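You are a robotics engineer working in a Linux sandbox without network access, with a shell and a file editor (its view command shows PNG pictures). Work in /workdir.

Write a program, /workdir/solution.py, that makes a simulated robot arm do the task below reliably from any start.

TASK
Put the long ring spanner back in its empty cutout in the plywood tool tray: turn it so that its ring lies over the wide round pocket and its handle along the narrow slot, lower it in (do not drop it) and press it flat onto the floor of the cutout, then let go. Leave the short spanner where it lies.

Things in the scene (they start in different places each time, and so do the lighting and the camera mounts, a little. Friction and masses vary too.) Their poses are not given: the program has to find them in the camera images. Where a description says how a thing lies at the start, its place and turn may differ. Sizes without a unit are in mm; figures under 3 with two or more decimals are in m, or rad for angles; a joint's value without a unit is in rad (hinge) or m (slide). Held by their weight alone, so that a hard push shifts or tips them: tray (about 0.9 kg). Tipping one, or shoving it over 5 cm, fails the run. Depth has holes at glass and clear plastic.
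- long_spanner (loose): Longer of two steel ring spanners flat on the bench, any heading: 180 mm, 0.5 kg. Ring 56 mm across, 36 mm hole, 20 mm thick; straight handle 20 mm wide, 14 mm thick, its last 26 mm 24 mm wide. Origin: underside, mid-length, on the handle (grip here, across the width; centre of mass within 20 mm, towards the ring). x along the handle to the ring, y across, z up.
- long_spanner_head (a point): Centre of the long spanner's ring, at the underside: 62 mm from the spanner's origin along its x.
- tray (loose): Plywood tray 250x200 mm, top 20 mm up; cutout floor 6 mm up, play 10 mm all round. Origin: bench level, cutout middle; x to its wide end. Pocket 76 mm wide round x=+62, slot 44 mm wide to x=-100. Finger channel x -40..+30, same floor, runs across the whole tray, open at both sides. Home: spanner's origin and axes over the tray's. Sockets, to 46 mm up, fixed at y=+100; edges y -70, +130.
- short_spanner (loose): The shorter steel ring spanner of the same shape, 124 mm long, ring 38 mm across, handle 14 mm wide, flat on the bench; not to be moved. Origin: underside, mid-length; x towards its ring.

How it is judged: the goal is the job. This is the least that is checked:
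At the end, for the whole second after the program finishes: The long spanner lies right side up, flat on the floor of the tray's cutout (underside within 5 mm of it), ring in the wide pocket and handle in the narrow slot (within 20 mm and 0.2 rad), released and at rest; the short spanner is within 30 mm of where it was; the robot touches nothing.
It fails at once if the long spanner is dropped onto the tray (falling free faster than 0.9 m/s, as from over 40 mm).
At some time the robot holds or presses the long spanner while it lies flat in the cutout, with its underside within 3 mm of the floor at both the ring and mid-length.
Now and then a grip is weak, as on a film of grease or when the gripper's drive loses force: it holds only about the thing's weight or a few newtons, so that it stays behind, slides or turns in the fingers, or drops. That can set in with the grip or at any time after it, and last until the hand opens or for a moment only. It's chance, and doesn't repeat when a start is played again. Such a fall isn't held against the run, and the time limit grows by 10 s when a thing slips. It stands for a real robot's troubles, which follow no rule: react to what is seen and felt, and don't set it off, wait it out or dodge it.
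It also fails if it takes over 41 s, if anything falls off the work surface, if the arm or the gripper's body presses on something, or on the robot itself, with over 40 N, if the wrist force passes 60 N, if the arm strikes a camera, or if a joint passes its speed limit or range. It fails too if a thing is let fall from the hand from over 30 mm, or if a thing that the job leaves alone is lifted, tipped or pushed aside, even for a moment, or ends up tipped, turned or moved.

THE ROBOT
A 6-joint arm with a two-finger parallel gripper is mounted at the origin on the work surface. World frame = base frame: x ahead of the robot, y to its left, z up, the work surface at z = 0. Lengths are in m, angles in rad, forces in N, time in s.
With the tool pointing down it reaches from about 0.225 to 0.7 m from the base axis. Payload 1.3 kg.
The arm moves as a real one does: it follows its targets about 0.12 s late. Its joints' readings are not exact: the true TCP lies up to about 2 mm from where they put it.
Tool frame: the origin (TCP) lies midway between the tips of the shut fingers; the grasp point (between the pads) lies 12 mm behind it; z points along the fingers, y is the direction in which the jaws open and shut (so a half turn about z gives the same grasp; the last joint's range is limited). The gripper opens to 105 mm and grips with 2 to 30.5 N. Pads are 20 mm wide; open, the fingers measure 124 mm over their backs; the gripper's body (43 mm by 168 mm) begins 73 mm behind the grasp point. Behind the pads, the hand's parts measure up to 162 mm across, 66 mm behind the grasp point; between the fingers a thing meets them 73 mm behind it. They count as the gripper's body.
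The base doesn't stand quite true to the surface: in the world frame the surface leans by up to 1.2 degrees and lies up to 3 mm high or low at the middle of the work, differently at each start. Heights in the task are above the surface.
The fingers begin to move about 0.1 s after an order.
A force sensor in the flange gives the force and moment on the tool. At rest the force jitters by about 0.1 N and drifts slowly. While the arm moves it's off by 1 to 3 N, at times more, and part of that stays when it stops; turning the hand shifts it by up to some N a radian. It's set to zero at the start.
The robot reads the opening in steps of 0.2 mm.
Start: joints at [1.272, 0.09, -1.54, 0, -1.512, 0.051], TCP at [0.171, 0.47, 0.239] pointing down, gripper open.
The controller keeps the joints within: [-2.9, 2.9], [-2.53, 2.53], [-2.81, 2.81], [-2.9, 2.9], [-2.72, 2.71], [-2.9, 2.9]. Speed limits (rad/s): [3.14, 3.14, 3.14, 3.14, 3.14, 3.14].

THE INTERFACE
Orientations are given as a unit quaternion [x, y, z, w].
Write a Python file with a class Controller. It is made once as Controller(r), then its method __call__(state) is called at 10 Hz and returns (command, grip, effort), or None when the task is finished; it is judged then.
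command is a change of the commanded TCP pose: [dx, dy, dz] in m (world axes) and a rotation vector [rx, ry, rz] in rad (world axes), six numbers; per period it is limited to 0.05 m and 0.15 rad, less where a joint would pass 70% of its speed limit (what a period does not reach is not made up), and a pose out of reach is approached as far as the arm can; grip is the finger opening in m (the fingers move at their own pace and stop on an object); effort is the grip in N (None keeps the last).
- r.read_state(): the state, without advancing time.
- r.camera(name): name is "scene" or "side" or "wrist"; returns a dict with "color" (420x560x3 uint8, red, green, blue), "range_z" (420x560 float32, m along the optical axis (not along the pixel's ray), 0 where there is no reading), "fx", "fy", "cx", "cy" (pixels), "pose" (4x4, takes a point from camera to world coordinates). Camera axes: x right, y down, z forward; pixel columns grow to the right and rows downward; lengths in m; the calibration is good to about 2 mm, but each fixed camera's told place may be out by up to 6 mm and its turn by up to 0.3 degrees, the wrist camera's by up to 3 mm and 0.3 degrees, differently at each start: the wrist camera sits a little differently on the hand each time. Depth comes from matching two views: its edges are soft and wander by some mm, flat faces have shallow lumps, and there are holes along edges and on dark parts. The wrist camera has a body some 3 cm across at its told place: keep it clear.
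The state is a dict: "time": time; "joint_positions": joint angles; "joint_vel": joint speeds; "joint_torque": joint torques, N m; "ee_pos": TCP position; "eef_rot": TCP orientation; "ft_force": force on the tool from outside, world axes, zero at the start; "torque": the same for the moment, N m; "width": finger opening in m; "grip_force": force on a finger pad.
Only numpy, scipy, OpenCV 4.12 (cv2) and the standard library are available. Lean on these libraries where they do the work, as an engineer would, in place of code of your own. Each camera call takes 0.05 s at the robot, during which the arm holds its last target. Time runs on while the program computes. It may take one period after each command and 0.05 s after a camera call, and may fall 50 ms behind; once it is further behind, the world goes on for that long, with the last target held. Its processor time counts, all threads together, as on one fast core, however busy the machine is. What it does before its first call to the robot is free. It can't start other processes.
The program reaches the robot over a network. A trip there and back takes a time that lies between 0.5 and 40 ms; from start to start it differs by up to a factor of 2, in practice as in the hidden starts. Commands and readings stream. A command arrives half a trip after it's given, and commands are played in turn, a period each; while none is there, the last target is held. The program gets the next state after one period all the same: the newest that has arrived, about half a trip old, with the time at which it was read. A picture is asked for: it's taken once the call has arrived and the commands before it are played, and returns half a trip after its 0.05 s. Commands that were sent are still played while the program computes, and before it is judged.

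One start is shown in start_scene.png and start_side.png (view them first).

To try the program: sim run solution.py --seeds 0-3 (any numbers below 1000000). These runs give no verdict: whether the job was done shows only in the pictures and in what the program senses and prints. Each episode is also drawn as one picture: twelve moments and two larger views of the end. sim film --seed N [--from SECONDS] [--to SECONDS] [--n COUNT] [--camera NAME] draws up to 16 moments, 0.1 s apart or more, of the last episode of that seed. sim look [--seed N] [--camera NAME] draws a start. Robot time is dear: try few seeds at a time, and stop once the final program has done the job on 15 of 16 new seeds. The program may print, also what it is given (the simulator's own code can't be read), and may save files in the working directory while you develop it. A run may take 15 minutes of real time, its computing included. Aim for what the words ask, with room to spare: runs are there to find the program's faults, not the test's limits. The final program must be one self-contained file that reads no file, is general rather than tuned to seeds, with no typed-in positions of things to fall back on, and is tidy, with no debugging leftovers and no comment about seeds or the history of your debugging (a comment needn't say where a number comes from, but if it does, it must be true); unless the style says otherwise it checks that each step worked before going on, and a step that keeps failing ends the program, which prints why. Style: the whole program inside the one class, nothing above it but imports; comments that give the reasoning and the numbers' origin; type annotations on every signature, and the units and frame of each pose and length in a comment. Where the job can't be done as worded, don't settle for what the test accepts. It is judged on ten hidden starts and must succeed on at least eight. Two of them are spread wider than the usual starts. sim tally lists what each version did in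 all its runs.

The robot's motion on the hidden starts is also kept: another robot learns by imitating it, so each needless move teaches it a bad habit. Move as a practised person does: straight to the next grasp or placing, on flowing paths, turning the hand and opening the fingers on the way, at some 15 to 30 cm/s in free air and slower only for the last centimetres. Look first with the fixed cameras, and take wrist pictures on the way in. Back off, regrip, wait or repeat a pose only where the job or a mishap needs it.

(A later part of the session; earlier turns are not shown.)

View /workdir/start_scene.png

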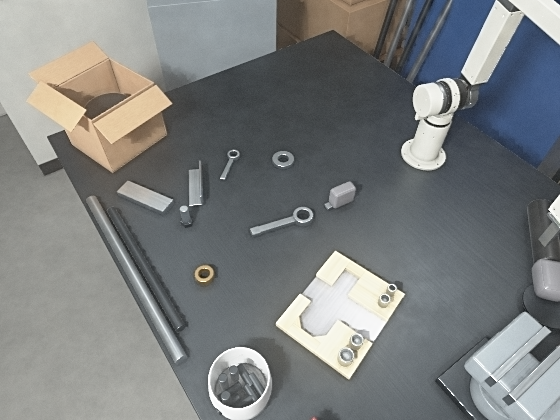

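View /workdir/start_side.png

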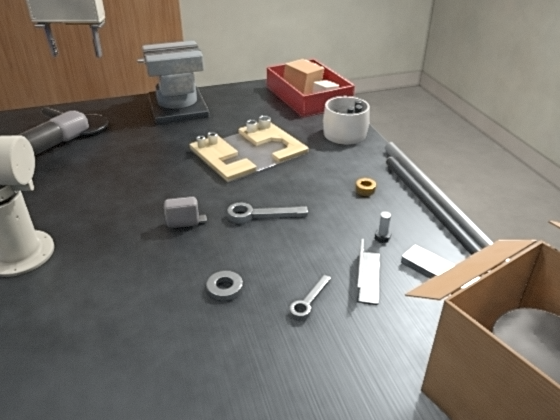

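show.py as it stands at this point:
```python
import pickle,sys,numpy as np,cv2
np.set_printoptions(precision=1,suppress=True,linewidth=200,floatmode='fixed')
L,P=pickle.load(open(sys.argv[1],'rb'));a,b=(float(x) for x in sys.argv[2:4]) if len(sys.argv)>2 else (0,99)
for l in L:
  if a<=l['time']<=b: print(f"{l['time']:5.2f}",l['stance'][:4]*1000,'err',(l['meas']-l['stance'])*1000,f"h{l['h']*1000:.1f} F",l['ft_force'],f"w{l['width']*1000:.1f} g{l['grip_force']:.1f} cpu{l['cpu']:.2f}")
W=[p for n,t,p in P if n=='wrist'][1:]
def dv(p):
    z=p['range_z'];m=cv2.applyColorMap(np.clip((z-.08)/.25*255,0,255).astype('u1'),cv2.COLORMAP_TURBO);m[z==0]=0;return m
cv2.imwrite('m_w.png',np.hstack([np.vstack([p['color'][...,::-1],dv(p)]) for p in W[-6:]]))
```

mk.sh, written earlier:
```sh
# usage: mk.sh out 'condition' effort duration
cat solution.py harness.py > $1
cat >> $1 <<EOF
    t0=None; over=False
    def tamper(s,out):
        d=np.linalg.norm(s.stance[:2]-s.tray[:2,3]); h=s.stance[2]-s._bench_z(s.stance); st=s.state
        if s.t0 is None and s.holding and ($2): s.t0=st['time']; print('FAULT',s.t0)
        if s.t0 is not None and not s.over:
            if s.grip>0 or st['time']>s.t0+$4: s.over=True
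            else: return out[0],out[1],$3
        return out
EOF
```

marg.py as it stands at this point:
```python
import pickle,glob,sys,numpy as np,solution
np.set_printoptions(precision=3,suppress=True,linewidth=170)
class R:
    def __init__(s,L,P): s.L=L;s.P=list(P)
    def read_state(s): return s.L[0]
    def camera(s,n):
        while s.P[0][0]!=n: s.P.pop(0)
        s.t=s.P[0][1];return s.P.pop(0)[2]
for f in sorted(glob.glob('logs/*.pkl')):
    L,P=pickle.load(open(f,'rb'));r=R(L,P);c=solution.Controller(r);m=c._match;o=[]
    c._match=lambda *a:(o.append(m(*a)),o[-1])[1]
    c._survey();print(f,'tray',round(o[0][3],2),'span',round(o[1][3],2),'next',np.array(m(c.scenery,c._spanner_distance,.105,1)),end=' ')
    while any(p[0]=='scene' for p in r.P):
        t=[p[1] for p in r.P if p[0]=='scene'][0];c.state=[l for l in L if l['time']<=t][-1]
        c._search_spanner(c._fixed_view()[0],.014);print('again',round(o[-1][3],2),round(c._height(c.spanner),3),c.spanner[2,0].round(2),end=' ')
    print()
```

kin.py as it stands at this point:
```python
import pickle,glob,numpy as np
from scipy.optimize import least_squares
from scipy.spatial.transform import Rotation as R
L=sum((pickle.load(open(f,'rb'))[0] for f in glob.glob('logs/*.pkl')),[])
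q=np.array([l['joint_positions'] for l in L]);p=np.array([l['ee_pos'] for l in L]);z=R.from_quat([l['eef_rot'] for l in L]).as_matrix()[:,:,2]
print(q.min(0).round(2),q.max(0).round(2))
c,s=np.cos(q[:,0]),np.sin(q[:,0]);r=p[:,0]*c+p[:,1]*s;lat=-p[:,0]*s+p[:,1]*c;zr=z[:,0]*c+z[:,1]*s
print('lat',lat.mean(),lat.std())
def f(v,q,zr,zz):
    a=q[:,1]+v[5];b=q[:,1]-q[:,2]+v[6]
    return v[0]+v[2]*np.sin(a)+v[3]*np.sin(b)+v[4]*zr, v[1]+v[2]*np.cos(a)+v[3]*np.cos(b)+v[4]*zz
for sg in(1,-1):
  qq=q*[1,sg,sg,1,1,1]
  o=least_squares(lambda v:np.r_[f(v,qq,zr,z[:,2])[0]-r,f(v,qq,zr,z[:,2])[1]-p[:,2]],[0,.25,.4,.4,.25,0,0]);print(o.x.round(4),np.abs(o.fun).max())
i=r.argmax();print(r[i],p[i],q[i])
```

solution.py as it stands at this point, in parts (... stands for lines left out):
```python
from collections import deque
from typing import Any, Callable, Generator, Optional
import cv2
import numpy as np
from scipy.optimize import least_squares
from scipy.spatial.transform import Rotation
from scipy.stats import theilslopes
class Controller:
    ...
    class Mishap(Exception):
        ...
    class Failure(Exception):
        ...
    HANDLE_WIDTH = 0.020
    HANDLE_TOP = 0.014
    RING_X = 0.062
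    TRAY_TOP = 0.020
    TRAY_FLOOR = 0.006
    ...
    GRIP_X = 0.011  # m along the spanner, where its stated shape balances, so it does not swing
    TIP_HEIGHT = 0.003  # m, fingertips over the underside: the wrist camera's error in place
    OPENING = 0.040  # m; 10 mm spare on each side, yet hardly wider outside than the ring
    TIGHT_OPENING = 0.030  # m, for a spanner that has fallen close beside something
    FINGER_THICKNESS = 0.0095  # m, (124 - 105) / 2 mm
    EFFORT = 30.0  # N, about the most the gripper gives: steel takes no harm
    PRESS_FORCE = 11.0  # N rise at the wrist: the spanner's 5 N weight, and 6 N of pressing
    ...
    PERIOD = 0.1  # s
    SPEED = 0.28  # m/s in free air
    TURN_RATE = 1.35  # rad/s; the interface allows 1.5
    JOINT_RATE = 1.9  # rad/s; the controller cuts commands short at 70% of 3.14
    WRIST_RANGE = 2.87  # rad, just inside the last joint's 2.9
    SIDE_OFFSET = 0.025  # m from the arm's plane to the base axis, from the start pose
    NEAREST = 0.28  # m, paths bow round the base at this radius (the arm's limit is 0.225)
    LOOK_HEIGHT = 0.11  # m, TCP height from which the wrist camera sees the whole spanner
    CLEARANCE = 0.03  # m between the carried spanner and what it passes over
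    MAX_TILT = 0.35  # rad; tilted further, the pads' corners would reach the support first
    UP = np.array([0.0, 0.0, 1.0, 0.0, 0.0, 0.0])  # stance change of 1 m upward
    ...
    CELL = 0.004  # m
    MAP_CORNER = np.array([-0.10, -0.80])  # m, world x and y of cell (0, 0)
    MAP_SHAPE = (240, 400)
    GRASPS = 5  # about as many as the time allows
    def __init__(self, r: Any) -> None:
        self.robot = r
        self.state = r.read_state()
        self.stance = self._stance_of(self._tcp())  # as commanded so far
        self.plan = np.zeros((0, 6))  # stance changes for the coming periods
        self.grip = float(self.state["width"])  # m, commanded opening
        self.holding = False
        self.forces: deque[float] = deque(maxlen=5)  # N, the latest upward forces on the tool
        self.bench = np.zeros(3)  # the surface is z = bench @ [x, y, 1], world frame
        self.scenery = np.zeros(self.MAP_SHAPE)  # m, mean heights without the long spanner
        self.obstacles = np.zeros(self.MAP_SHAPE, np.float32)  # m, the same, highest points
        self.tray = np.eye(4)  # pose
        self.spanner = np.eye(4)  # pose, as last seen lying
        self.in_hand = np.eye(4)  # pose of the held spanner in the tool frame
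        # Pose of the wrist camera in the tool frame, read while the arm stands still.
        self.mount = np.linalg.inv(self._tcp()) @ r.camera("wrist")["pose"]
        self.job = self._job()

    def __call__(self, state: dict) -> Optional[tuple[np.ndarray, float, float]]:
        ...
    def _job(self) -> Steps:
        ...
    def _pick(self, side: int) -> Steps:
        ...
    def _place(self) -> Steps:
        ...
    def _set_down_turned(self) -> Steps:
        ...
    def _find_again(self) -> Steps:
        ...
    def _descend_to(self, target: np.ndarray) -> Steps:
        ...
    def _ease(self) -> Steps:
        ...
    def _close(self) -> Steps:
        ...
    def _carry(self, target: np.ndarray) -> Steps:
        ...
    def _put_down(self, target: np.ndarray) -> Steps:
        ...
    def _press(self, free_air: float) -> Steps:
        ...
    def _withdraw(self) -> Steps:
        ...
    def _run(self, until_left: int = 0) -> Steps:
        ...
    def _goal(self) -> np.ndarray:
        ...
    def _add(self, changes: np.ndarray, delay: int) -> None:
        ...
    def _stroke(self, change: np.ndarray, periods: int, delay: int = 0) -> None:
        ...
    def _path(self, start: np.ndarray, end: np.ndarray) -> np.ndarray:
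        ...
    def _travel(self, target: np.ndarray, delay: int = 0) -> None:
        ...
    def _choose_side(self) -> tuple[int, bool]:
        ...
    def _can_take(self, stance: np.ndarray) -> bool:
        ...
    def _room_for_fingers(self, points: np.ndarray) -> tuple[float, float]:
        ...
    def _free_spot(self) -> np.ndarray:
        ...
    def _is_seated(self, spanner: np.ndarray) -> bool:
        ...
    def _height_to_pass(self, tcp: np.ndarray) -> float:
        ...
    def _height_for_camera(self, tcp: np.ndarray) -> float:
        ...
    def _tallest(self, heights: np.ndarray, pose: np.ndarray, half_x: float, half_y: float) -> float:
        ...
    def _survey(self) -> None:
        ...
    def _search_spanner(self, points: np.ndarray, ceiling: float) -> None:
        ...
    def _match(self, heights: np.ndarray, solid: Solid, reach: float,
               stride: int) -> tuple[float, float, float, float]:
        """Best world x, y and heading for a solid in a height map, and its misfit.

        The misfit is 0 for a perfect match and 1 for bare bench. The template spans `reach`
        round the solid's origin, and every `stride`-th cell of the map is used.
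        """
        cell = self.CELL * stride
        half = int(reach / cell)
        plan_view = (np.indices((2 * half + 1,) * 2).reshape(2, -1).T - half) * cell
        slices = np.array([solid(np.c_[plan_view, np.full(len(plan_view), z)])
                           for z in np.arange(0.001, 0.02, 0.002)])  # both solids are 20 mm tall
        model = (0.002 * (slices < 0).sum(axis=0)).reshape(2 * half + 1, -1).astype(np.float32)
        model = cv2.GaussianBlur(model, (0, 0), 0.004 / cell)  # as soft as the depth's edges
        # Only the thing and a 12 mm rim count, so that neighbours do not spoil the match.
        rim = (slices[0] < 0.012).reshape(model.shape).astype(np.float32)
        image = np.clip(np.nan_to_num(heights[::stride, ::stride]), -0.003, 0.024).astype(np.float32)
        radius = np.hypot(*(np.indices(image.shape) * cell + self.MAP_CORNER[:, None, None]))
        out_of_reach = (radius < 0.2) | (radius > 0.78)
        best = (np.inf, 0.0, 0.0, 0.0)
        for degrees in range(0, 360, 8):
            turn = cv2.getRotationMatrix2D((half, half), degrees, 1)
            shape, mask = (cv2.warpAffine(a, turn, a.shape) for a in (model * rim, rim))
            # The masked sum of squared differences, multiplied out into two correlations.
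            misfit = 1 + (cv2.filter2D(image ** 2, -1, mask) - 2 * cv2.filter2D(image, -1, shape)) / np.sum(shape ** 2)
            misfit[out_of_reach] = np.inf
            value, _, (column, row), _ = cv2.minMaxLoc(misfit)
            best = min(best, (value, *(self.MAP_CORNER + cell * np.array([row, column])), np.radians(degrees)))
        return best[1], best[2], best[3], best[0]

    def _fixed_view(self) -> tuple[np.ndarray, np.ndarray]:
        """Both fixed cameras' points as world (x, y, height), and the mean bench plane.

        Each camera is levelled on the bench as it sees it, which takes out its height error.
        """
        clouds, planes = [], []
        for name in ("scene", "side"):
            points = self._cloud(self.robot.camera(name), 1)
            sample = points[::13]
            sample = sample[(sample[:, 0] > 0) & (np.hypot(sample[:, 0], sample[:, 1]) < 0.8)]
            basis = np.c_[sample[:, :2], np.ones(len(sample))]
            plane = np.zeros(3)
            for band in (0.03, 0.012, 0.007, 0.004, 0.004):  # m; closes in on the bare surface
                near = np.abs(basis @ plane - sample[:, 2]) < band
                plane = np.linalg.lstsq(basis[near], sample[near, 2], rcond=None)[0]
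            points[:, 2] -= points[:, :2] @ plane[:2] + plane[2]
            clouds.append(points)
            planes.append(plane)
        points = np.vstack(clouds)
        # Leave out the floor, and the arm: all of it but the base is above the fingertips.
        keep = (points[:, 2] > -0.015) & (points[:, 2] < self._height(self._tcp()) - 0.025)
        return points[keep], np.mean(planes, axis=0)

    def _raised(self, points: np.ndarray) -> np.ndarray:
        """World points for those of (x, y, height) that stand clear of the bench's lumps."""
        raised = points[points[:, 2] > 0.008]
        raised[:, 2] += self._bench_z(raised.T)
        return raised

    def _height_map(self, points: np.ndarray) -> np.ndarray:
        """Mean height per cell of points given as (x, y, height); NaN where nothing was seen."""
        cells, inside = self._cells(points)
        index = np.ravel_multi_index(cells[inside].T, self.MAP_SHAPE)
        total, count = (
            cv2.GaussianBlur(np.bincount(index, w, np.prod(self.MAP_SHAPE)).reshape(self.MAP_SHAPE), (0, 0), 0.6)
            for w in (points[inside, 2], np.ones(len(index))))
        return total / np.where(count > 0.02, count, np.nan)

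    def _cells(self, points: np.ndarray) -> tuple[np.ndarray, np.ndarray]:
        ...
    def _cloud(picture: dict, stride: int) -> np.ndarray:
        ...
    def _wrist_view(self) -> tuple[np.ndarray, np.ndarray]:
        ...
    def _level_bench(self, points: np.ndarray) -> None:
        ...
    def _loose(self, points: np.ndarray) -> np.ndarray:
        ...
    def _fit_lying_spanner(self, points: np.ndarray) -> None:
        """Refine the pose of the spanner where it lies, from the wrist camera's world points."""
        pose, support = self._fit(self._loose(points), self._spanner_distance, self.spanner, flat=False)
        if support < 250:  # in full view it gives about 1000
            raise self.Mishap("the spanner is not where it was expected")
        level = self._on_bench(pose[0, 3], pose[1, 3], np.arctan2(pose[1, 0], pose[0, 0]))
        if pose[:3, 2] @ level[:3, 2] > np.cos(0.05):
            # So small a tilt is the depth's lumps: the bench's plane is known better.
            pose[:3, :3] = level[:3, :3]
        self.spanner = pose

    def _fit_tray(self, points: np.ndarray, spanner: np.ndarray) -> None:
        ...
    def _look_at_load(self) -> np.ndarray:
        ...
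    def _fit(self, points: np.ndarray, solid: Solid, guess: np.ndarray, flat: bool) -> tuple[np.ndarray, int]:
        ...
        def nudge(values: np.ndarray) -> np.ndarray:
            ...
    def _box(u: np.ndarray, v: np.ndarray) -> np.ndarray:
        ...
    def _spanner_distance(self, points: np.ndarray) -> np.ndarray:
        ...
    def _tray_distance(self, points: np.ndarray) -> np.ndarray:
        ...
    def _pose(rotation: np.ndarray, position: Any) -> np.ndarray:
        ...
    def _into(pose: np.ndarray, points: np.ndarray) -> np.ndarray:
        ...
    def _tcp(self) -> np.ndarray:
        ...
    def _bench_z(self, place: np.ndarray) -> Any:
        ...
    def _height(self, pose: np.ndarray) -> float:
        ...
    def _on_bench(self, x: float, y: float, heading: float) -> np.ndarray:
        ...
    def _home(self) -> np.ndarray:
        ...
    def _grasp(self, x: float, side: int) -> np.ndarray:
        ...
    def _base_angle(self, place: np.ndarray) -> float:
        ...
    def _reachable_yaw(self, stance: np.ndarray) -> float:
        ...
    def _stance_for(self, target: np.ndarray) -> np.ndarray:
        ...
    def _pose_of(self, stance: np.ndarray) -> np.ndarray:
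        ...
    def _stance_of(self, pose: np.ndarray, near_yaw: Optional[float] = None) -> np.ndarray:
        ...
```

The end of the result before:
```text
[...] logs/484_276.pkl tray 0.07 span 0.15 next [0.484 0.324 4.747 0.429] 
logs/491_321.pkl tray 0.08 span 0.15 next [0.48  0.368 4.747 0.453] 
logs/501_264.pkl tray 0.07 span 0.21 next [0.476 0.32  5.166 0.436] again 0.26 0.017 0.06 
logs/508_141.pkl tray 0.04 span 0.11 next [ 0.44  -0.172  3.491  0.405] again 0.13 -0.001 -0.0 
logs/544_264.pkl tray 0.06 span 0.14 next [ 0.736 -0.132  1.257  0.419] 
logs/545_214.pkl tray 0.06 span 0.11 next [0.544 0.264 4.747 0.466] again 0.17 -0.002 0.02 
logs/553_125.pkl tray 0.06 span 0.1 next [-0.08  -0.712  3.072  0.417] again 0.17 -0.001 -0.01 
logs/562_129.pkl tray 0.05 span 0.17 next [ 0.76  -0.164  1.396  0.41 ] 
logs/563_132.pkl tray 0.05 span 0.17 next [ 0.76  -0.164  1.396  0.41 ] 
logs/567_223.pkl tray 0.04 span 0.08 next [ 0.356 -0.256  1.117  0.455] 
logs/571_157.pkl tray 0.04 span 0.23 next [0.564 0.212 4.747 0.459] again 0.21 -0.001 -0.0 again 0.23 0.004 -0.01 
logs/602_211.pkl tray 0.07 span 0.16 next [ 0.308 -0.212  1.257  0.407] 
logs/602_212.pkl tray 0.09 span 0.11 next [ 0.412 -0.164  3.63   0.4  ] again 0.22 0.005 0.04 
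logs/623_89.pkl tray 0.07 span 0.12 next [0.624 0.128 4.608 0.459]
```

```bash
cd /workdir; python3 - <<'E'
s=open('solution.py').read()
def rep(a,b):
    global s
    assert s.count(a)==1,a
    s=s.replace(a,b)
rep("        self.scenery = np.zeros(","        self.camera_gap: Optional[np.ndarray] = None  # m, world x, y: side's view less scene's\n        self.scenery = np.zeros(")
rep("""            clouds.append(points)
            planes.append(plane)
        points = np.vstack(clouds)
        # Leave out the floor, and the arm: all of it but the base is above the fingertips.
        keep = (points[:, 2] > -0.015) & (points[:, 2] < self._height(self._tcp()) - 0.025)
        return points[keep], np.mean(planes, axis=0)
""","""            # Leave out the floor, and the arm: all of it but the base is above the fingertips.
            clouds.append(points[(points[:, 2] > -0.015) & (points[:, 2] < self._height(self._tcp()) - 0.025)])
            planes.append(plane)
        if self.camera_gap is None:
            self.camera_gap = self._gap_between(*clouds)
        clouds[0][:, :2] += self.camera_gap / 2
        clouds[1][:, :2] -= self.camera_gap / 2
        return np.vstack(clouds), np.mean(planes, axis=0)

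    def _gap_between(self, first: np.ndarray, second: np.ndarray) -> np.ndarray:
        \"\"\"World x, y by which low things lie shifted in the second cloud of (x, y, height).\"\"\"
        maps = [np.nan_to_num(self._height_map(cloud)).astype(np.float32) for cloud in (first, second)]
        # Each camera sees another face of a tall thing, so those tell nothing.
        tall = cv2.dilate(np.maximum(*maps), np.ones((9, 9))) > 0.05
        low_first, low_second = (np.where(tall, 0, np.clip(m, 0.004, 0.02) - 0.004) for m in maps)
        reach = 6  # cells: 24 mm, for two cameras each 6 mm and 0.3 degrees out at 1.1 m
        score = cv2.matchTemplate(low_second, low_first[reach:-reach, reach:-reach], cv2.TM_CCORR)
        return (np.array(cv2.minMaxLoc(score)[3][::-1]) - reach) * self.CELL
""")
rep("""        Each camera is levelled on the bench as it sees it, which takes out its height error.
""","""        Each camera is levelled on the bench as it sees it, which takes out its height error,
        and the two are shifted to meet halfway, so that a handle is not seen double.
""")
rep("if support < 250:  # in full view it gives about 1000","if support < 450:  # in full view it gives about 1000")
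open('solution.py','w').write(s)
E
sed -i "s/print(f,'tray'/print(f,c.camera_gap,'tray'/" marg.py; OMP_NUM_THREADS=1 python3 marg.py
```

```text
logs/426_243.pkl [0.004 0.   ] tray 0.07 span 0.15 next [ 0.532 -0.112  2.374  0.44 ] 
logs/437_185.pkl [0.004 0.008] tray 0.1 span 0.14 next [0.44  0.236 4.608 0.456] again 0.3 0.009 -0.13 
logs/484_276.pkl [0.    0.008] tray 0.09 span 0.19 next [0.484 0.328 4.747 0.427] 
logs/491_321.pkl [0.004 0.004] tray 0.08 span 0.14 next [0.484 0.368 4.608 0.454] 
logs/501_264.pkl [0. 0.] tray 0.07 span 0.21 next [0.476 0.32  5.166 0.436] again 0.26 0.017 0.06 
logs/508_141.pkl [0.    0.008] tray 0.05 span 0.13 next [ 0.44  -0.176  3.491  0.416] again 0.15 -0.001 -0.0 
logs/544_264.pkl [0.008 0.008] tray 0.08 span 0.17 next [ 0.552 -0.064  6.144  0.408] 
logs/545_214.pkl [-0.004  0.016] tray 0.06 span 0.14 next [0.544 0.264 4.608 0.436] again 0.24 0.004 0.11 
logs/553_125.pkl [0.004 0.008] tray 0.07 span 0.17 next [-0.08  -0.708  3.072  0.426] again 0.27 -0.001 -0.01 
logs/562_129.pkl [0.008 0.012] tray 0.07 span 0.2 next [0.572 0.184 4.608 0.451] 
logs/563_132.pkl [0.008 0.012] tray 0.07 span 0.2 next [0.572 0.184 4.608 0.451] 
logs/567_223.pkl [0.004 0.004] tray 0.05 span 0.07 next [ 0.356 -0.256  1.117  0.464] 
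logs/571_157.pkl [0.004 0.004] tray 0.06 span 0.26 next [0.564 0.22  4.747 0.455] again 0.25 -0.001 -0.0 again 0.23 0.004 -0.0 
logs/602_211.pkl [0.    0.004] tray 0.07 span 0.2 next [ 0.308 -0.212  1.257  0.424] 
logs/602_212.pkl [0.004 0.008] tray 0.09 span 0.16 next [ 0.412 -0.164  3.63   0.415] again 0.25 0.004 -0.01 
logs/623_89.pkl [0.    0.004] tray 0.07 span 0.13 next [0.624 0.132 4.608 0.457]
```

```bash
cd /workdir; python3 - <<'E'
s=open('solution.py').read()
def rep(a,b):
    global s
    assert s.count(a)==1,a
    s=s.replace(a,b)
rep("        self.camera_gap: Optional[np.ndarray] = None  # m, world x, y: side's view less scene's\n","")
i=s.index("        if self.camera_gap is None");j=s.index("    def _raised")
s=s[:i]+"        return np.vstack(clouds), np.mean(planes, axis=0)\n\n"+s[j:]
rep("""height error,
        and the two are shifted to meet halfway, so that a handle is not seen double.
""","height error.\n")
open('solution.py','w').write(s)
E
cat > marg2.py <<'E'
import pickle,glob,sys,numpy as np,cv2
np.set_printoptions(precision=2,suppress=True,linewidth=170)
class R:
    def __init__(s,L,P): s.L=L;s.P=list(P)
    def read_state(s): return s.L[0]
    def camera(s,n): return [p[2] for p in s.P if p[0]==n][0]
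src=open('solution.py').read();D=[pickle.load(open(f,'rb')) for f in sorted(glob.glob('logs/*.pkl'))]
for name,t in [('4',src),('5',src.replace('0.004 / cell','0.005 / cell')),('6',src.replace('0.004 / cell','0.006 / cell')),('5 rim20',src.replace('0.004 / cell','0.005 / cell').replace('slices[0] < 0.012','slices[0] < 0.020').replace('0.105, 1','0.112, 1'))]:
    ns={};exec(t,ns);a=[];b=[]
    for L,P in D:
        c=ns['Controller'](R(L,P));m=c._match;o=[];c._match=lambda *a:(o.append((m(*a),a)),o[-1][0])[1]
        c._survey();a.append(o[1][0][3]);b.append(m(c.scenery,*o[1][1][1:])[3])
    print(name,np.array(a),'\n  ',np.array(b))
E
OMP_NUM_THREADS=1 python3 marg2.py
```

```text
4 [0.15 0.11 0.15 0.15 0.21 0.11 0.14 0.11 0.1  0.17 0.17 0.08 0.23 0.16 0.11 0.12] 
   [0.44 0.46 0.43 0.45 0.44 0.4  0.42 0.47 0.42 0.41 0.41 0.45 0.46 0.41 0.4  0.46]
5 [0.14 0.1  0.13 0.13 0.2  0.1  0.12 0.09 0.08 0.14 0.14 0.07 0.22 0.15 0.11 0.11] 
   [0.41 0.41 0.37 0.4  0.38 0.38 0.39 0.41 0.37 0.38 0.38 0.42 0.4  0.39 0.37 0.41]
6 [0.15 0.11 0.13 0.12 0.21 0.11 0.12 0.08 0.08 0.13 0.13 0.07 0.22 0.15 0.13 0.12] 
   [0.36 0.35 0.32 0.34 0.33 0.34 0.37 0.36 0.32 0.35 0.35 0.37 0.35 0.35 0.31 0.35]
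5 rim20 [0.16 0.13 0.14 0.15 0.22 0.11 0.13 0.11 0.1  0.17 0.17 0.08 0.26 0.17 0.13 0.12] 
   [0.42 0.48 0.47 0.53 0.44 0.41 0.44 0.48 0.45 0.45 0.45 0.45 0.45 0.4  0.44 0.51]
```

```bash
cd /workdir; cat > patch.py <<'E'
import pickle,numpy as np,cv2,solution
class R:
    def __init__(s,L,P,o=None): s.L=L;s.P=list(P);s.o=o
    def read_state(s): return s.L[0]
    def camera(s,n): return [p[2] for p in s.P if p[0]==(s.o if s.o and n!='wrist' else n)][0]
rows=[]
for f in('571_157','501_264','567_223'):
    L,P=pickle.load(open(f'logs/{f}.pkl','rb'));c=solution.Controller(R(L,P));c._survey();i,j=c._cells(c.spanner[None,:3,3])[0][0];row=[]
    for o in(None,'scene','side'):
        d=solution.Controller(R(L,P,o));H=d._height_map(d._fixed_view()[0]);print(f,o,np.round(d._match(H,d._spanner_distance,.105,1),3));H=H[i-35:i+35,j-35:j+35]
        im=cv2.applyColorMap(np.clip((np.nan_to_num(H)+.005)/.03*255,0,255).astype('u1'),cv2.COLORMAP_TURBO);im[np.isnan(H)]=0;row.append(im)
    rows.append(np.hstack(row))
cv2.imwrite('m_t.png',cv2.resize(np.vstack(rows),None,fx=5,fy=5,interpolation=0))
E
python3 patch.py
```

View /workdir/m_t.png

```text
571_157 None [ 0.576 -0.216  0.279  0.234]
571_157 scene [ 0.572 -0.216  0.14   0.225]
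571_157 side [ 0.58  -0.22   0.279  0.247]
501_264 None [ 0.536 -0.076  0.559  0.205]
501_264 scene [ 0.536 -0.076  0.559  0.222]
501_264 side [ 0.536 -0.076  0.559  0.282]
567_223 None [ 0.484 -0.304  4.049  0.08 ]
567_223 scene [ 0.48  -0.308  4.049  0.212]
567_223 side [ 0.488 -0.3    4.049  0.092]
```

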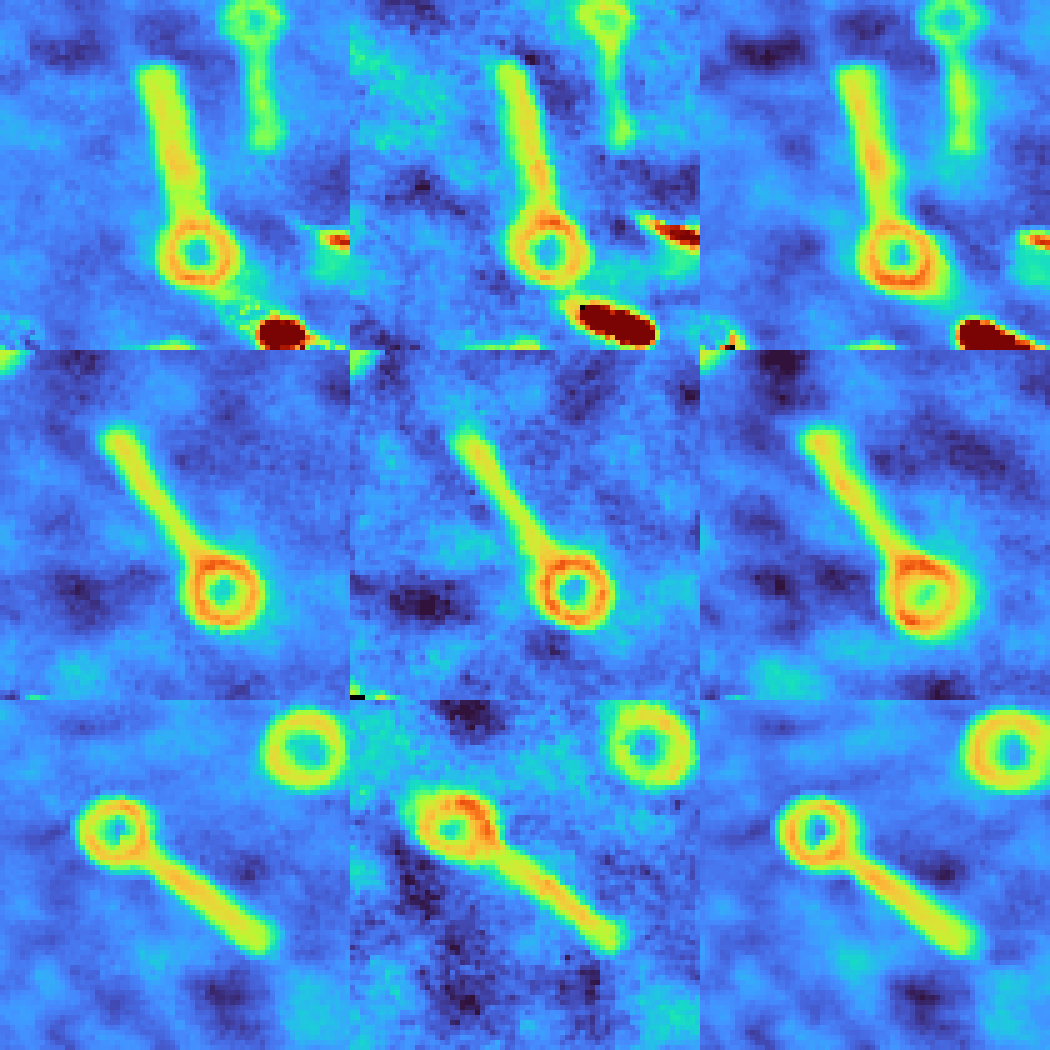

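```bash
cd /workdir; python3 - <<'E'
s=open('marg2.py').read()
i=s.index("for name,t in");j=s.index("    ns={}")
s=s[:i]+"for name,t in [(k,src.replace('slices < 0)',f'slices < {k})').replace('slices[0] < 0.012',f'slices[0] < {r}')) for k,r in((.0009,.012),(.002,.012),(.002,.016),(.0029,.016))]:\n"+s[j:]
open('marg2.py','w').write(s)
E
OMP_NUM_THREADS=1 python3 marg2.py
```

```text
0.0009 [0.1  0.11 0.15 0.14 0.15 0.1  0.12 0.12 0.1  0.16 0.16 0.08 0.18 0.14 0.08 0.1 ] 
   [0.44 0.43 0.4  0.43 0.41 0.37 0.45 0.43 0.41 0.42 0.42 0.42 0.45 0.39 0.37 0.43]
0.002 [0.07 0.1  0.15 0.13 0.11 0.09 0.11 0.12 0.1  0.15 0.15 0.08 0.14 0.12 0.05 0.09] 
   [0.42 0.43 0.4  0.42 0.41 0.37 0.42 0.43 0.41 0.37 0.37 0.42 0.46 0.39 0.38 0.43]
0.002 [0.07 0.11 0.15 0.14 0.12 0.1  0.11 0.13 0.11 0.17 0.17 0.08 0.15 0.13 0.06 0.09] 
   [0.45 0.47 0.47 0.44 0.42 0.38 0.46 0.48 0.42 0.41 0.41 0.43 0.48 0.4  0.4  0.47]
0.0029 [0.09 0.15 0.17 0.16 0.14 0.15 0.15 0.17 0.15 0.2  0.2  0.12 0.11 0.14 0.08 0.11] 
   [0.41 0.5  0.45 0.45 0.45 0.42 0.42 0.45 0.45 0.35 0.35 0.47 0.45 0.41 0.42 0.47]
```

```bash
cd /workdir; python3 - <<'E'
s=open('solution.py').read()
def rep(a,b):
    global s
    assert s.count(a)==1,a
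    s=s.replace(a,b)
rep("""        model = (0.002 * (slices < 0).sum(axis=0)).reshape(2 * half + 1, -1).astype(np.float32)
        model = cv2.GaussianBlur(model, (0, 0), 0.004 / cell)  # as soft as the depth's edges
        # Only the thing and a 12 mm rim count, so that neighbours do not spoil the match.
        rim = (slices[0] < 0.012)""","""        # The fixed cameras' depth shows things about 2 mm fatter and their edges 4 mm soft.
        model = (0.002 * (slices < 0.002).sum(axis=0)).reshape(2 * half + 1, -1).astype(np.float32)
        model = cv2.GaussianBlur(model, (0, 0), 0.004 / cell)
        # Only the thing and a 16 mm rim count, so that neighbours do not spoil the match.
        rim = (slices[0] < 0.016)""")
open('solution.py','w').write(s)
E
OMP_NUM_THREADS=1 python3 - <<'E'
exec(open('/workdir/marg.py').read().replace("c.camera_gap,",""))
E
cat solution.py harness.py > f1.py; cat >> f1.py <<'E'
    once=True
    def _put_down(s,target):
        if s.once: s.once=False; target=target@s._pose(np.eye(3),[0,-0.018,0])
        return super()._put_down(target)
E
sh mk.sh f2.py 'd<0.25' 9.0 0.35; echo "    GRIP_X=-0.015" >> f2.py
sim run f1.py --seeds 17; sim run f2.py --seeds 18
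```

```text
logs/426_243.pkl tray 0.05 span 0.07 next [ 0.3   -0.308  1.117  0.448] 
logs/437_185.pkl tray 0.08 span 0.11 next [ 0.304 -0.188  0.14   0.471] again 0.24 0.009 -0.13 
logs/484_276.pkl tray 0.06 span 0.15 next [ 0.316 -0.288  1.676  0.467] 
logs/491_321.pkl tray 0.08 span 0.14 next [ 0.372 -0.144  3.63   0.436] 
logs/501_264.pkl tray 0.07 span 0.12 next [ 0.344 -0.184  5.306  0.416] again 0.17 0.017 0.06 
logs/508_141.pkl tray 0.05 span 0.1 next [ 0.436 -0.168  3.63   0.384] again 0.14 -0.001 -0.0 
logs/544_264.pkl tray 0.06 span 0.11 next [ 0.74  -0.124  1.257  0.458] 
logs/545_214.pkl tray 0.06 span 0.13 next [ 0.408 -0.176  3.77   0.478] again 0.15 -0.002 0.02 
logs/553_125.pkl tray 0.07 span 0.11 next [ 0.384 -0.172  3.91   0.415] again 0.13 -0.001 -0.01 
logs/562_129.pkl tray 0.05 span 0.17 next [ 0.76  -0.168  1.396  0.41 ] 
logs/563_132.pkl tray 0.05 span 0.17 next [ 0.76  -0.168  1.396  0.41 ] 
logs/567_223.pkl tray 0.05 span 0.08 next [ 0.356 -0.256  1.117  0.429] 
logs/571_157.pkl tray 0.05 span 0.15 next [ 0.296 -0.128  4.887  0.484] again 0.13 -0.001 -0.0 again 0.17 0.004 -0.0 
logs/602_211.pkl tray 0.07 span 0.13 next [ 0.308 -0.212  1.257  0.395] 
logs/602_212.pkl tray 0.09 span 0.06 next [ 0.412 -0.164  3.63   0.401] again 0.15 0.005 0.04 
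logs/623_89.pkl tray 0.06 span 0.09 next [ 0.328 -0.176  5.027  0.47 ] 
seed 17: ran (13.24 s, 0.52 s of it while the program computed)
  peaks (forces smoothed over 0.04 s; joint_speed as a share of its limit): {'wrist_N': 16.14, 'joint_speed': 0.51}
  printed:
    match [0.508  0.192  0.     0.0611]
    0.06 fit tray moved [1.055 2.365 0.288 0.012 0.    0.   ] (3896,) 0.028s
    match [ 0.54   -0.076   2.0944  0.087 ]
    0.06 fit span moved [-1.694 -0.552 -0.963 -0.015  0.     0.   ] (601,) 0.024s
    3.38 fit span moved [ 4.008  0.284  0.937 -0.008  0.001 -0.   ] (968,) 0.016s
    room (0.011, 0.04) spanner [539.127 -73.828   1.666   2.071  -0.01   -0.012]
    4.84 seated False [  26.834 -268.562   -6.314    2.059    0.       0.   ]
    7.04 fit span moved [ 0.83   0.181  0.091 -0.011 -0.001 -0.001] (1843,) 0.004s
    7.04 fit tray moved [ 1.358  0.771  0.1   -0.007  0.     0.   ] (11782,) 0.008s
    8.21 fit span moved [-0.171 -0.332  0.134  0.004  0.005 -0.009] (1907,) 0.012s
    8.21 fit tray moved [-0.515  0.222  0.067 -0.001  0.     0.   ] (13224,) 0.012s
    8.21 seated False [  2.378 -17.695  13.84    0.005  -0.     -0.008]
    The spanner is not flat in the cutout: raising it to aim again.
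    8.87 fit span moved [ 0.025  0.191 -0.103 -0.002 -0.005  0.009] (1857,) 0.012s
    8.87 fit tray moved [ 0.553 -1.279 -0.024  0.008  0.     0.   ] (12713,) 0.008s
    10.72 fit span moved [-0.059  0.09   0.103  0.     0.005 -0.006] (1905,) 0.008s
    10.72 fit tray moved [ 0.355 -0.282  0.111  0.001  0.    -0.   ] (11860,) 0.008s
    10.72 seated True [ 1.354  1.03  -0.097 -0.002 -0.001 -0.004]
    11.88 fit tray moved [ 0.116  0.546 -0.192 -0.004  0.     0.   ] (8902,) 0.007s
    11.88 fit span moved [ 1.468  0.493 -0.278  0.002 -0.001 -0.003] (1221,) 0.008s
    11.88 seated True [ 1.353 -0.048 -0.086  0.006  0.     0.   ]
    Done: the spanner lies flat in its cutout.
    logs/511_194.pkl max q6 2.163
seed 17 drawn, picture: /workdir/pics/film_25_17.png
1 run
seed 18: ran (11.52 s, 0.51 s of it while the program computed)
  peaks (forces smoothed over 0.04 s; joint_speed as a share of its limit): {'wrist_N': 12.82, 'joint_speed': 0.33}
  printed:
    match [0.436  0.136  6.1436 0.0766]
    0.06 fit tray moved [-0.431  3.372  0.931 -0.051  0.     0.   ] (3658,) 0.056s
    match [ 0.524  -0.068   3.9095  0.1159]
    0.06 fit span moved [-1.309 -1.397 -0.2    0.01   0.     0.   ] (685,) 0.040s
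    3.38 fit span moved [ 4.622  8.395  0.164 -0.004 -0.003  0.012] (854,) 0.020s
    room (-0.015, 0.04) spanner [526.575 -75.308   3.599  -2.367   0.017   0.008]
    4.84 seated False [ 129.485 -193.723   -6.966   -2.177    0.       0.   ]
    FAULT 4.8417
    7.14 fit span moved [ 0.233  0.869 -0.96  -0.001  0.018  0.005] (1387,) 0.008s
    7.14 fit tray moved [ 2.568 -2.955 -1.717 -0.001  0.     0.   ] (14055,) 0.012s
    9.00 fit span moved [-0.086  0.184  0.087 -0.003  0.001  0.001] (1411,) 0.012s
    9.00 fit tray moved [-0.991 -0.083  0.006 -0.002  0.    -0.   ] (16589,) 0.016s
    9.00 seated True [ 3.071  2.018 -0.021 -0.    -0.002  0.004]
    10.16 fit tray moved [ 0.929 -0.001  0.177  0.002  0.    -0.   ] (9569,) 0.012s
    10.16 fit span moved [ 2.988  1.766  0.065  0.003 -0.001  0.008] (1220,) 0.012s
    10.16 seated True [ 2.062  1.764 -0.113  0.001  0.     0.   ]
    Done: the spanner lies flat in its cutout.
    logs/438_136.pkl max q6 2.524
seed 18 drawn, picture: /workdir/pics/film_26_18.png
1 run
```

```bash
cd /workdir; python3 show.py logs/438_136.pkl 7 9.6 | cut -c1-150; sh mk.sh f2.py 'd<0.12' 7.0 0.45; echo "    GRIP_X=-0.015" >> f2.py; sim run f2.py --seeds 18;  python3 show.py logs/438_136.pkl 6.2 12 | cut -c1-150
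```

```text
 7.04 [ 426.5  132.6   58.2 2851.3] err [  15.2  -22.9    3.8 -246.0    2.6   -0.1] h58.6 F [-0.5 -3.9 -5.4] w19.6 g30.0 cpu0.00
 7.14 [ 423.2  138.2   57.4 2915.2] err [  12.0  -16.9    4.5 -190.2    6.3   15.9] h58.7 F [ 0.4 -2.9 -4.4] w19.6 g30.0 cpu0.03
 7.30 [ 422.2  139.4   54.9 2944.3] err [  6.6  -6.4   7.0 -98.5  15.1  54.9] h58.6 F [ 1.1 -5.1 -3.6] w19.6 g30.0 cpu0.00
 7.40 [ 422.4  138.6   50.3 2951.0] err [  4.6  -1.4  10.9 -53.7  20.9  80.1] h57.9 F [ 2.4 -2.7 -4.4] w19.6 g30.0 cpu0.00
 7.50 [ 422.6  138.0   44.3 2951.0] err [  2.4   1.2  14.1 -17.9  15.9  62.8] h55.2 F [ 2.3 -3.3 -3.4] w19.6 g30.0 cpu0.00
 7.60 [ 422.6  138.0   38.4 2951.0] err [ 1.4  1.1 15.7 -4.0  7.3 27.2] h50.9 F [ 1.9 -3.4 -3.9] w19.6 g30.0 cpu0.00
 7.70 [ 422.6  138.0   33.0 2951.0] err [ 1.1  0.8 15.6 -0.5  3.0  7.3] h45.4 F [ 1.8 -3.4 -4.3] w19.6 g30.0 cpu0.00
 7.80 [ 422.6  138.0   28.0 2951.0] err [ 2.0  1.0 16.6 -0.5  3.7 -2.7] h41.4 F [ 2.5 -3.3 -3.6] w19.6 g30.0 cpu0.00
 7.90 [ 422.6  138.0   23.5 2951.0] err [ 2.3  1.1 15.5 -0.6  3.6 -4.1] h35.8 F [ 2.8 -3.8 -3.8] w19.6 g30.0 cpu0.00
 8.00 [ 422.6  138.0   19.7 2951.0] err [ 1.4  0.8 12.7 -0.5  2.2 -1.2] h29.2 F [ 2.3 -4.2 -4.3] w19.6 g30.0 cpu0.00
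 8.10 [ 422.6  138.0   17.3 2951.0] err [ 0.8  0.7  9.4 -0.3  1.3  0.9] h23.5 F [ 2.1 -3.4 -3.8] w19.6 g30.0 cpu0.00
 8.20 [ 422.6  138.0   16.5 2951.0] err [ 0.5  0.6  5.7 -0.1  0.7  2.1] h19.1 F [ 1.9 -3.5 -3.6] w19.6 g30.0 cpu0.00
 8.30 [ 422.6  138.0   15.0 2951.0] err [ 0.3  0.6  4.3 -0.0  0.5  2.8] h16.1 F [ 1.9 -4.1 -4.1] w19.6 g30.0 cpu0.00
 8.40 [ 422.6  138.0   13.5 2951.0] err [0.3 0.6 4.5 0.1 0.5 2.6] h14.8 F [ 2.0 -4.2 -3.6] w19.6 g30.0 cpu0.00
 8.50 [ 422.6  138.0   12.0 2951.0] err [0.5 0.7 4.8 0.1 0.7 2.1] h13.6 F [ 2.4 -4.2 -3.7] w19.6 g30.0 cpu0.00
 8.60 [ 422.6  138.0   10.5 2951.0] err [0.4 0.7 4.7 0.1 0.7 2.3] h12.0 F [ 2.4 -4.0 -3.5] w19.6 g30.0 cpu0.00
 8.70 [ 422.6  138.0    9.0 2951.0] err [0.3 0.7 4.6 0.1 0.5 2.5] h10.4 F [ 1.7 -4.2 -3.4] w19.6 g30.0 cpu0.00
 8.80 [ 422.6  138.0    8.5 2951.0] err [1.2 0.9 4.9 0.3 0.9 0.3] h10.2 F [ 0.2 -4.6  5.6] w19.6 g30.0 cpu0.00
 8.90 [ 422.6  138.0    8.5 2951.0] err [ 2.0  1.2  4.9  0.4  1.6 -2.2] h10.2 F [-1.3 -5.0 11.2] w19.6 g30.0 cpu0.00
 9.00 [ 422.6  138.0   12.4 2951.0] err [ 2.4  1.3  1.0  0.4  2.0 -3.5] h10.2 F [-1.5 -5.6 12.5] w19.6 g30.0 cpu0.04
 9.16 [ 422.6  138.0   12.4 2951.0] err [ 2.5  1.3  1.0  0.4  2.1 -3.9] h10.2 F [-1.4 -5.5 12.2] w19.6 g30.0 cpu0.00
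 9.26 [ 422.6  138.0   12.4 2951.0] err [ 2.4  1.3  1.0  0.4  1.7 -3.1] h10.2 F [ 3.9 -3.3  4.1] w19.6 g30.0 cpu0.00
 9.36 [ 422.6  138.0   15.0 2951.0] err [ 1.2  0.6 -2.0  0.2 -0.2  0.9] h9.9 F [ 2.5 -3.8  0.9] w32.0 g0.0 cpu0.00
 9.46 [ 422.6  138.0   24.3 2951.0] err [  0.3   0.4 -11.5  -0.3  -1.0   3.6] h9.6 F [ 1.4 -4.1 -0.3] w39.1 g0.0 cpu0.00
 9.56 [ 422.6  138.0   41.1 2951.0] err [ -1.2  -0.1 -27.0  -0.1  -2.4   7.8] h11.0 F [ 2.3 -4.2  0.1] w39.8 g0.0 cpu0.00
seed 18: ran (24.87 s, 2.08 s of it while the program computed)
  peaks (forces smoothed over 0.04 s; joint_speed as a share of its limit): {'wrist_N': 10.31, 'joint_speed': 0.42}
  printed:
    match [0.436  0.136  6.1436 0.0766]
    0.06 fit tray moved [-0.431  3.372  0.931 -0.051  0.     0.   ] (3658,) 0.032s
    match [ 0.524  -0.068   3.9095  0.1159]
    0.06 fit span moved [-1.309 -1.397 -0.2    0.01   0.     0.   ] (685,) 0.028s
    3.52 fit span moved [ 4.81   8.386  0.164 -0.002 -0.003  0.013] (846,) 0.008s
    room (-0.015, 0.04) spanner [526.434 -75.434   3.609  -2.365   0.017   0.008]
    4.98 seated False [ 129.371 -193.874   -6.966   -2.175    0.       0.   ]
    FAULT 6.3833
    7.28 fit span moved [-2.024  1.065 -3.715  0.002  0.036  0.015] (1291,) 0.024s
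    7.28 fit tray moved [-11.234  49.253  -1.779   0.258   0.      0.   ] (12947,) 0.028s
    11.70 fit span moved [-0.403 -2.9    1.274  0.042  0.001 -0.056] (1671,) 0.016s
    11.70 fit tray moved [-10.651  52.105  -0.034   0.176   0.      0.   ] (13998,) 0.016s
    11.70 seated False [  2.109 -55.717  13.903  -0.22    0.003  -0.021]
    The spanner is not flat in the cutout: raising it to aim again.
    12.36 fit span moved [ 1.176  3.067  0.141 -0.039 -0.027  0.064] (1525,) 0.008s
    12.36 fit tray moved [ 0.231  0.023  0.009 -0.001  0.    -0.   ] (13057,) 0.008s
    14.22 fit span moved [ 0.141 -0.123  0.111  0.008 -0.002 -0.013] (1540,) 0.012s
    14.22 fit tray moved [-0.733 -0.016 -0.035 -0.011  0.     0.   ] (18195,) 0.016s
    14.22 seated False [ 2.976 -0.29   6.613 -0.128  0.073  0.045]
    The spanner is not flat in the cutout: raising it to aim again.
    14.88 fit span moved [-0.047  0.081 -0.071 -0.005 -0.001  0.012] (1514,) 0.008s
    14.88 fit tray moved [-0.327 -1.08   0.037 -0.008  0.     0.   ] (15566,) 0.012s
    16.74 fit span moved [-0.042 -0.059  0.176  0.004 -0.004 -0.001] (1519,) 0.012s
    16.74 fit tray moved [ 0.044  0.532 -0.038 -0.001  0.     0.   ] (18252,) 0.016s
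    16.74 seated False [ 1.975 -0.578  6.309 -0.122  0.068  0.051]
    At 16.7 s: the spanner will not seat in this grip.
    match [0.304  0.26   1.6755 0.4863]
    17.90 fit span moved [ 2.775 -5.665 12.773 -0.039  0.     0.   ] (116,) 0.016s
    19.98 fit tray moved [ 2.077 -2.406  0.874 -0.004  0.    -0.   ] (7084,) 0.012s
    19.98 fit span moved [  6.198 -11.3     1.277   0.058  -0.117   0.016] (211,) 0.012s
    At 20.0 s: the spanner is not where it was expected.
    match [0.3    0.26   1.6755 0.4797]
    20.23 fit span moved [ 7.657  6.102  7.788 -0.199  0.     0.   ] (65,) 0.020s
    21.18 fit tray moved [ 0.2   -1.517  0.135  0.004  0.     0.   ] (7303,) 0.016s
    21.18 fit span moved [ 5.208 -4.873 12.274 -0.138 -0.023 -0.183] (204,) 0.016s
    At 21.2 s: the spanner is not where it was expected.
    match [0.3    0.26   1.6755 0.4654]
    21.43 fit span moved [11.818  3.078  8.981 -0.207  0.     0.   ] (90,) 0.020s
    22.22 fit tray moved [ 0.21  -0.812  0.045  0.003  0.     0.   ] (6918,) 0.012s
    22.22 fit span moved [ 1.122 -0.426  7.949 -0.16   0.004 -0.011] (192,) 0.008s
    At 22.2 s: the spanner is not where it was expected.
    match [0.304  0.26   1.6755 0.489 ]
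    22.48 fit span moved [ 6.941  3.546 10.201 -0.18   0.     0.   ] (120,) 0.016s
    23.30 fit tray moved [-0.163  1.452 -0.041 -0.001  0.     0.   ] (6936,) 0.012s
    23.30 fit span moved [  3.727 -10.145   6.399   0.041  -0.02    0.02 ] (189,) 0.012s
    At 23.3 s: the spanner is not where it was expected.
    Giving up: the spanner is not in its cutout after 5 grasps.
    logs/423_238.pkl max q6 2.536
seed 18 drawn, picture: /workdir/pics/film_27_18.png
1 run
 6.24 [ 479.2   38.7   58.5 1863.1] err [  17.0  -26.8    3.8 -281.1    3.5   -2.6] h58.6 F [ 0.1  0.7 -5.3] w19.6 g30.0 cpu0.00
 6.34 [ 472.3   50.8   58.4 1991.1] err [  17.0  -26.7    3.8 -281.1    3.5   -2.2] h58.6 F [-2.2 -1.7 -4.0] w19.6 g30.0 cpu0.00
 6.44 [ 465.5   63.0   58.4 2119.2] err [  17.0  -26.7    3.8 -281.2    3.5   -1.9] h58.6 F [-1.7 -1.6 -3.1] w19.6 g30.0 cpu0.00
 6.54 [ 458.7   75.2   58.3 2247.2] err [  17.0  -26.6    3.8 -281.2    3.4   -1.5] h58.6 F [-0.2 -2.7 -3.9] w19.6 g30.0 cpu0.00
 6.64 [ 451.9   87.4   58.3 2375.2] err [  17.1  -26.5    3.8 -281.2    3.3   -1.2] h58.6 F [ 0.7 -3.5 -3.6] w19.6 g30.0 cpu0.00
 6.74 [ 445.0   99.5   58.3 2503.3] err [  17.1  -26.5    3.8 -281.2    3.2   -0.9] h58.6 F [ 1.2 -2.5 -4.8] w19.6 g30.0 cpu0.00
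 6.84 [ 438.2  111.7   58.2 2631.3] err [  17.1  -26.4    3.8 -281.2    3.0   -0.6] h58.6 F [ 0.2 -2.3 -4.5] w19.6 g30.0 cpu0.00
 6.94 [ 431.7  123.2   58.2 2752.5] err [  16.7  -25.7    3.8 -274.3    2.8   -0.3] h58.6 F [ 0.8 -4.1 -4.4] w19.6 g30.0 cpu0.00
 7.04 [ 426.5  132.6   58.2 2851.3] err [  15.2  -22.9    3.8 -246.0    2.6   -0.1] h58.6 F [-0.5 -3.9 -5.4] w19.6 g30.0 cpu0.00
 7.14 [ 423.2  138.2   57.4 2915.2] err [  12.0  -16.9    4.5 -190.2    6.3   15.9] h58.7 F [ 0.4 -2.9 -4.4] w19.6 g30.0 cpu0.03
 7.30 [ 422.2  139.4   54.9 2944.3] err [  6.6  -6.4   7.0 -98.5  15.1  54.9] h58.6 F [ 1.1 -5.1 -3.6] w19.6 g30.0 cpu0.00
 7.40 [ 422.4  138.6   50.3 2951.0] err [  4.6  -1.4  10.9 -53.7  20.9  80.1] h57.9 F [ 2.4 -2.7 -4.4] w19.6 g30.0 cpu0.00
 7.50 [ 422.6  138.0   44.3 2951.0] err [  2.4   1.2  14.1 -17.9  15.9  62.8] h55.2 F [ 2.3 -3.3 -3.4] w19.6 g30.0 cpu0.00
 7.60 [ 422.6  138.0   38.4 2951.0] err [ 1.4  1.1 15.7 -4.0  7.3 27.2] h50.9 F [ 1.9 -3.4 -3.9] w19.6 g30.0 cpu0.00
 7.70 [ 422.6  138.0   33.0 2951.0] err [ 1.1  0.8 15.6 -0.5  3.0  7.3] h45.4 F [ 1.8 -3.4 -4.3] w19.6 g30.0 cpu0.00
 7.80 [ 422.6  138.0   28.0 2951.0] err [ 2.0  1.0 16.6 -0.5  3.7 -2.7] h41.4 F [ 2.5 -3.3 -3.6] w19.6 g30.0 cpu0.00
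 7.90 [ 422.6  138.0   23.5 2951.0] err [ 2.3  1.1 15.5 -0.6  3.6 -4.1] h35.8 F [ 2.8 -3.8 -3.8] w19.6 g30.0 cpu0.00
 8.00 [ 422.6  138.0   19.7 2951.0] err [ 1.4  0.8 12.7 -0.5  2.2 -1.2] h29.2 F [ 2.3 -4.2 -4.3] w19.6 g30.0 cpu0.00
 8.10 [ 422.6  138.0   17.3 2951.0] err [ 0.8  0.7  9.4 -0.3  1.3  0.9] h23.5 F [ 2.1 -3.4 -3.8] w19.6 g30.0 cpu0.00
 8.20 [ 422.6  138.0   16.5 2951.0] err [ 0.5  0.6  5.7 -0.1  0.7  2.1] h19.1 F [ 1.9 -3.5 -3.6] w19.6 g30.0 cpu0.00
 8.30 [ 422.6  138.0   15.0 2951.0] err [ 0.3  0.6  4.3 -0.0  0.5  2.8] h16.1 F [ 1.9 -4.1 -4.1] w19.6 g30.0 cpu0.00
 8.40 [ 422.6  138.0   13.5 2951.0] err [0.3 0.6 4.5 0.1 0.5 2.6] h14.8 F [ 2.0 -4.2 -3.6] w19.6 g30.0 cpu0.00
 8.50 [ 422.6  138.0   12.0 2951.0] err [0.5 0.7 4.8 0.1 0.7 2.1] h13.6 F [ 2.4 -4.2 -3.7] w19.6 g30.0 cpu0.00
 8.60 [ 422.6  138.0   10.5 2951.0] err [0.4 0.7 4.7 0.1 0.7 2.3] h12.0 F [ 2.4 -4.0 -3.5] w19.6 g30.0 cpu0.00
 8.70 [ 422.6  138.0    9.0 2951.0] err [0.3 0.7 4.6 0.1 0.5 2.5] h10.4 F [ 1.7 -4.2 -3.4] w19.6 g30.0 cpu0.00
 8.80 [ 422.6  138.0    8.5 2951.0] err [1.2 0.9 4.9 0.3 0.9 0.3] h10.2 F [ 0.2 -4.6  5.6] w19.6 g30.0 cpu0.00
 8.90 [ 422.6  138.0    8.5 2951.0] err [ 2.0  1.2  4.9  0.4  1.6 -2.2] h10.2 F [-1.3 -5.0 11.2] w19.6 g30.0 cpu0.00
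 9.00 [ 422.6  138.0   12.4 2951.0] err [ 2.4  1.3  1.0  0.4  2.0 -3.5] h10.2 F [-1.5 -5.6 12.5] w19.6 g30.0 cpu0.04
 9.16 [ 422.6  138.0   12.4 2951.0] err [ 2.5  1.3  1.0  0.4  2.1 -3.9] h10.2 F [-1.4 -5.5 12.2] w19.6 g30.0 cpu0.00
 9.26 [ 422.6  138.0   12.4 2951.0] err [ 2.4  1.3  1.0  0.4  1.7 -3.1] h10.2 F [ 3.9 -3.3  4.1] w19.6 g30.0 cpu0.00
 9.36 [ 422.6  138.0   15.0 2951.0] err [ 1.2  0.6 -2.0  0.2 -0.2  0.9] h9.9 F [ 2.5 -3.8  0.9] w32.0 g0.0 cpu0.00
 9.46 [ 422.6  138.0   24.3 2951.0] err [  0.3   0.4 -11.5  -0.3  -1.0   3.6] h9.6 F [ 1.4 -4.1 -0.3] w39.1 g0.0 cpu0.00
 9.56 [ 422.6  138.0   41.1 2951.0] err [ -1.2  -0.1 -27.0  -0.1  -2.4   7.8] h11.0 F [ 2.3 -4.2  0.1] w39.8 g0.0 cpu0.00
 9.66 [ 422.6  138.0   62.8 2951.0] err [ -2.8  -0.8 -41.4   0.1  -3.7  11.2] h18.2 F [ 2.7 -4.2 -0.3] w40.0 g0.0 cpu0.00
 9.76 [ 422.6  138.0   84.5 2951.0] err [ -2.2  -0.6 -47.3   0.0  -3.1   9.7] h34.1 F [ 1.1 -3.7  0.8] w40.0 g0.0 cpu0.00
 9.86 [ 422.6  138.0  101.3 2951.0] err [ -1.5  -0.3 -43.4  -0.1  -2.5   8.1] h54.7 F [ 1.4 -3.6  0.1] w40.0 g0.0 cpu0.00
 9.96 [ 422.6  138.0  110.6 2951.0] err [ -0.8  -0.0 -31.1  -0.2  -1.6   5.9] h76.3 F [ 3.2 -3.3  0.6] w40.0 g0.0 cpu0.00
10.06 [ 422.6  138.0  113.2 2951.0] err [ -0.2   0.2 -15.9  -0.3  -0.7   3.9] h94.1 F [ 1.8 -3.9  1.4] w40.0 g0.0 cpu0.00
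10.16 [ 422.6  138.0  113.2 2951.0] err [-0.0  0.4 -4.8 -0.2 -0.1  3.0] h105.2 F [ 1.8 -3.5  0.6] w40.0 g0.0 cpu0.04
```

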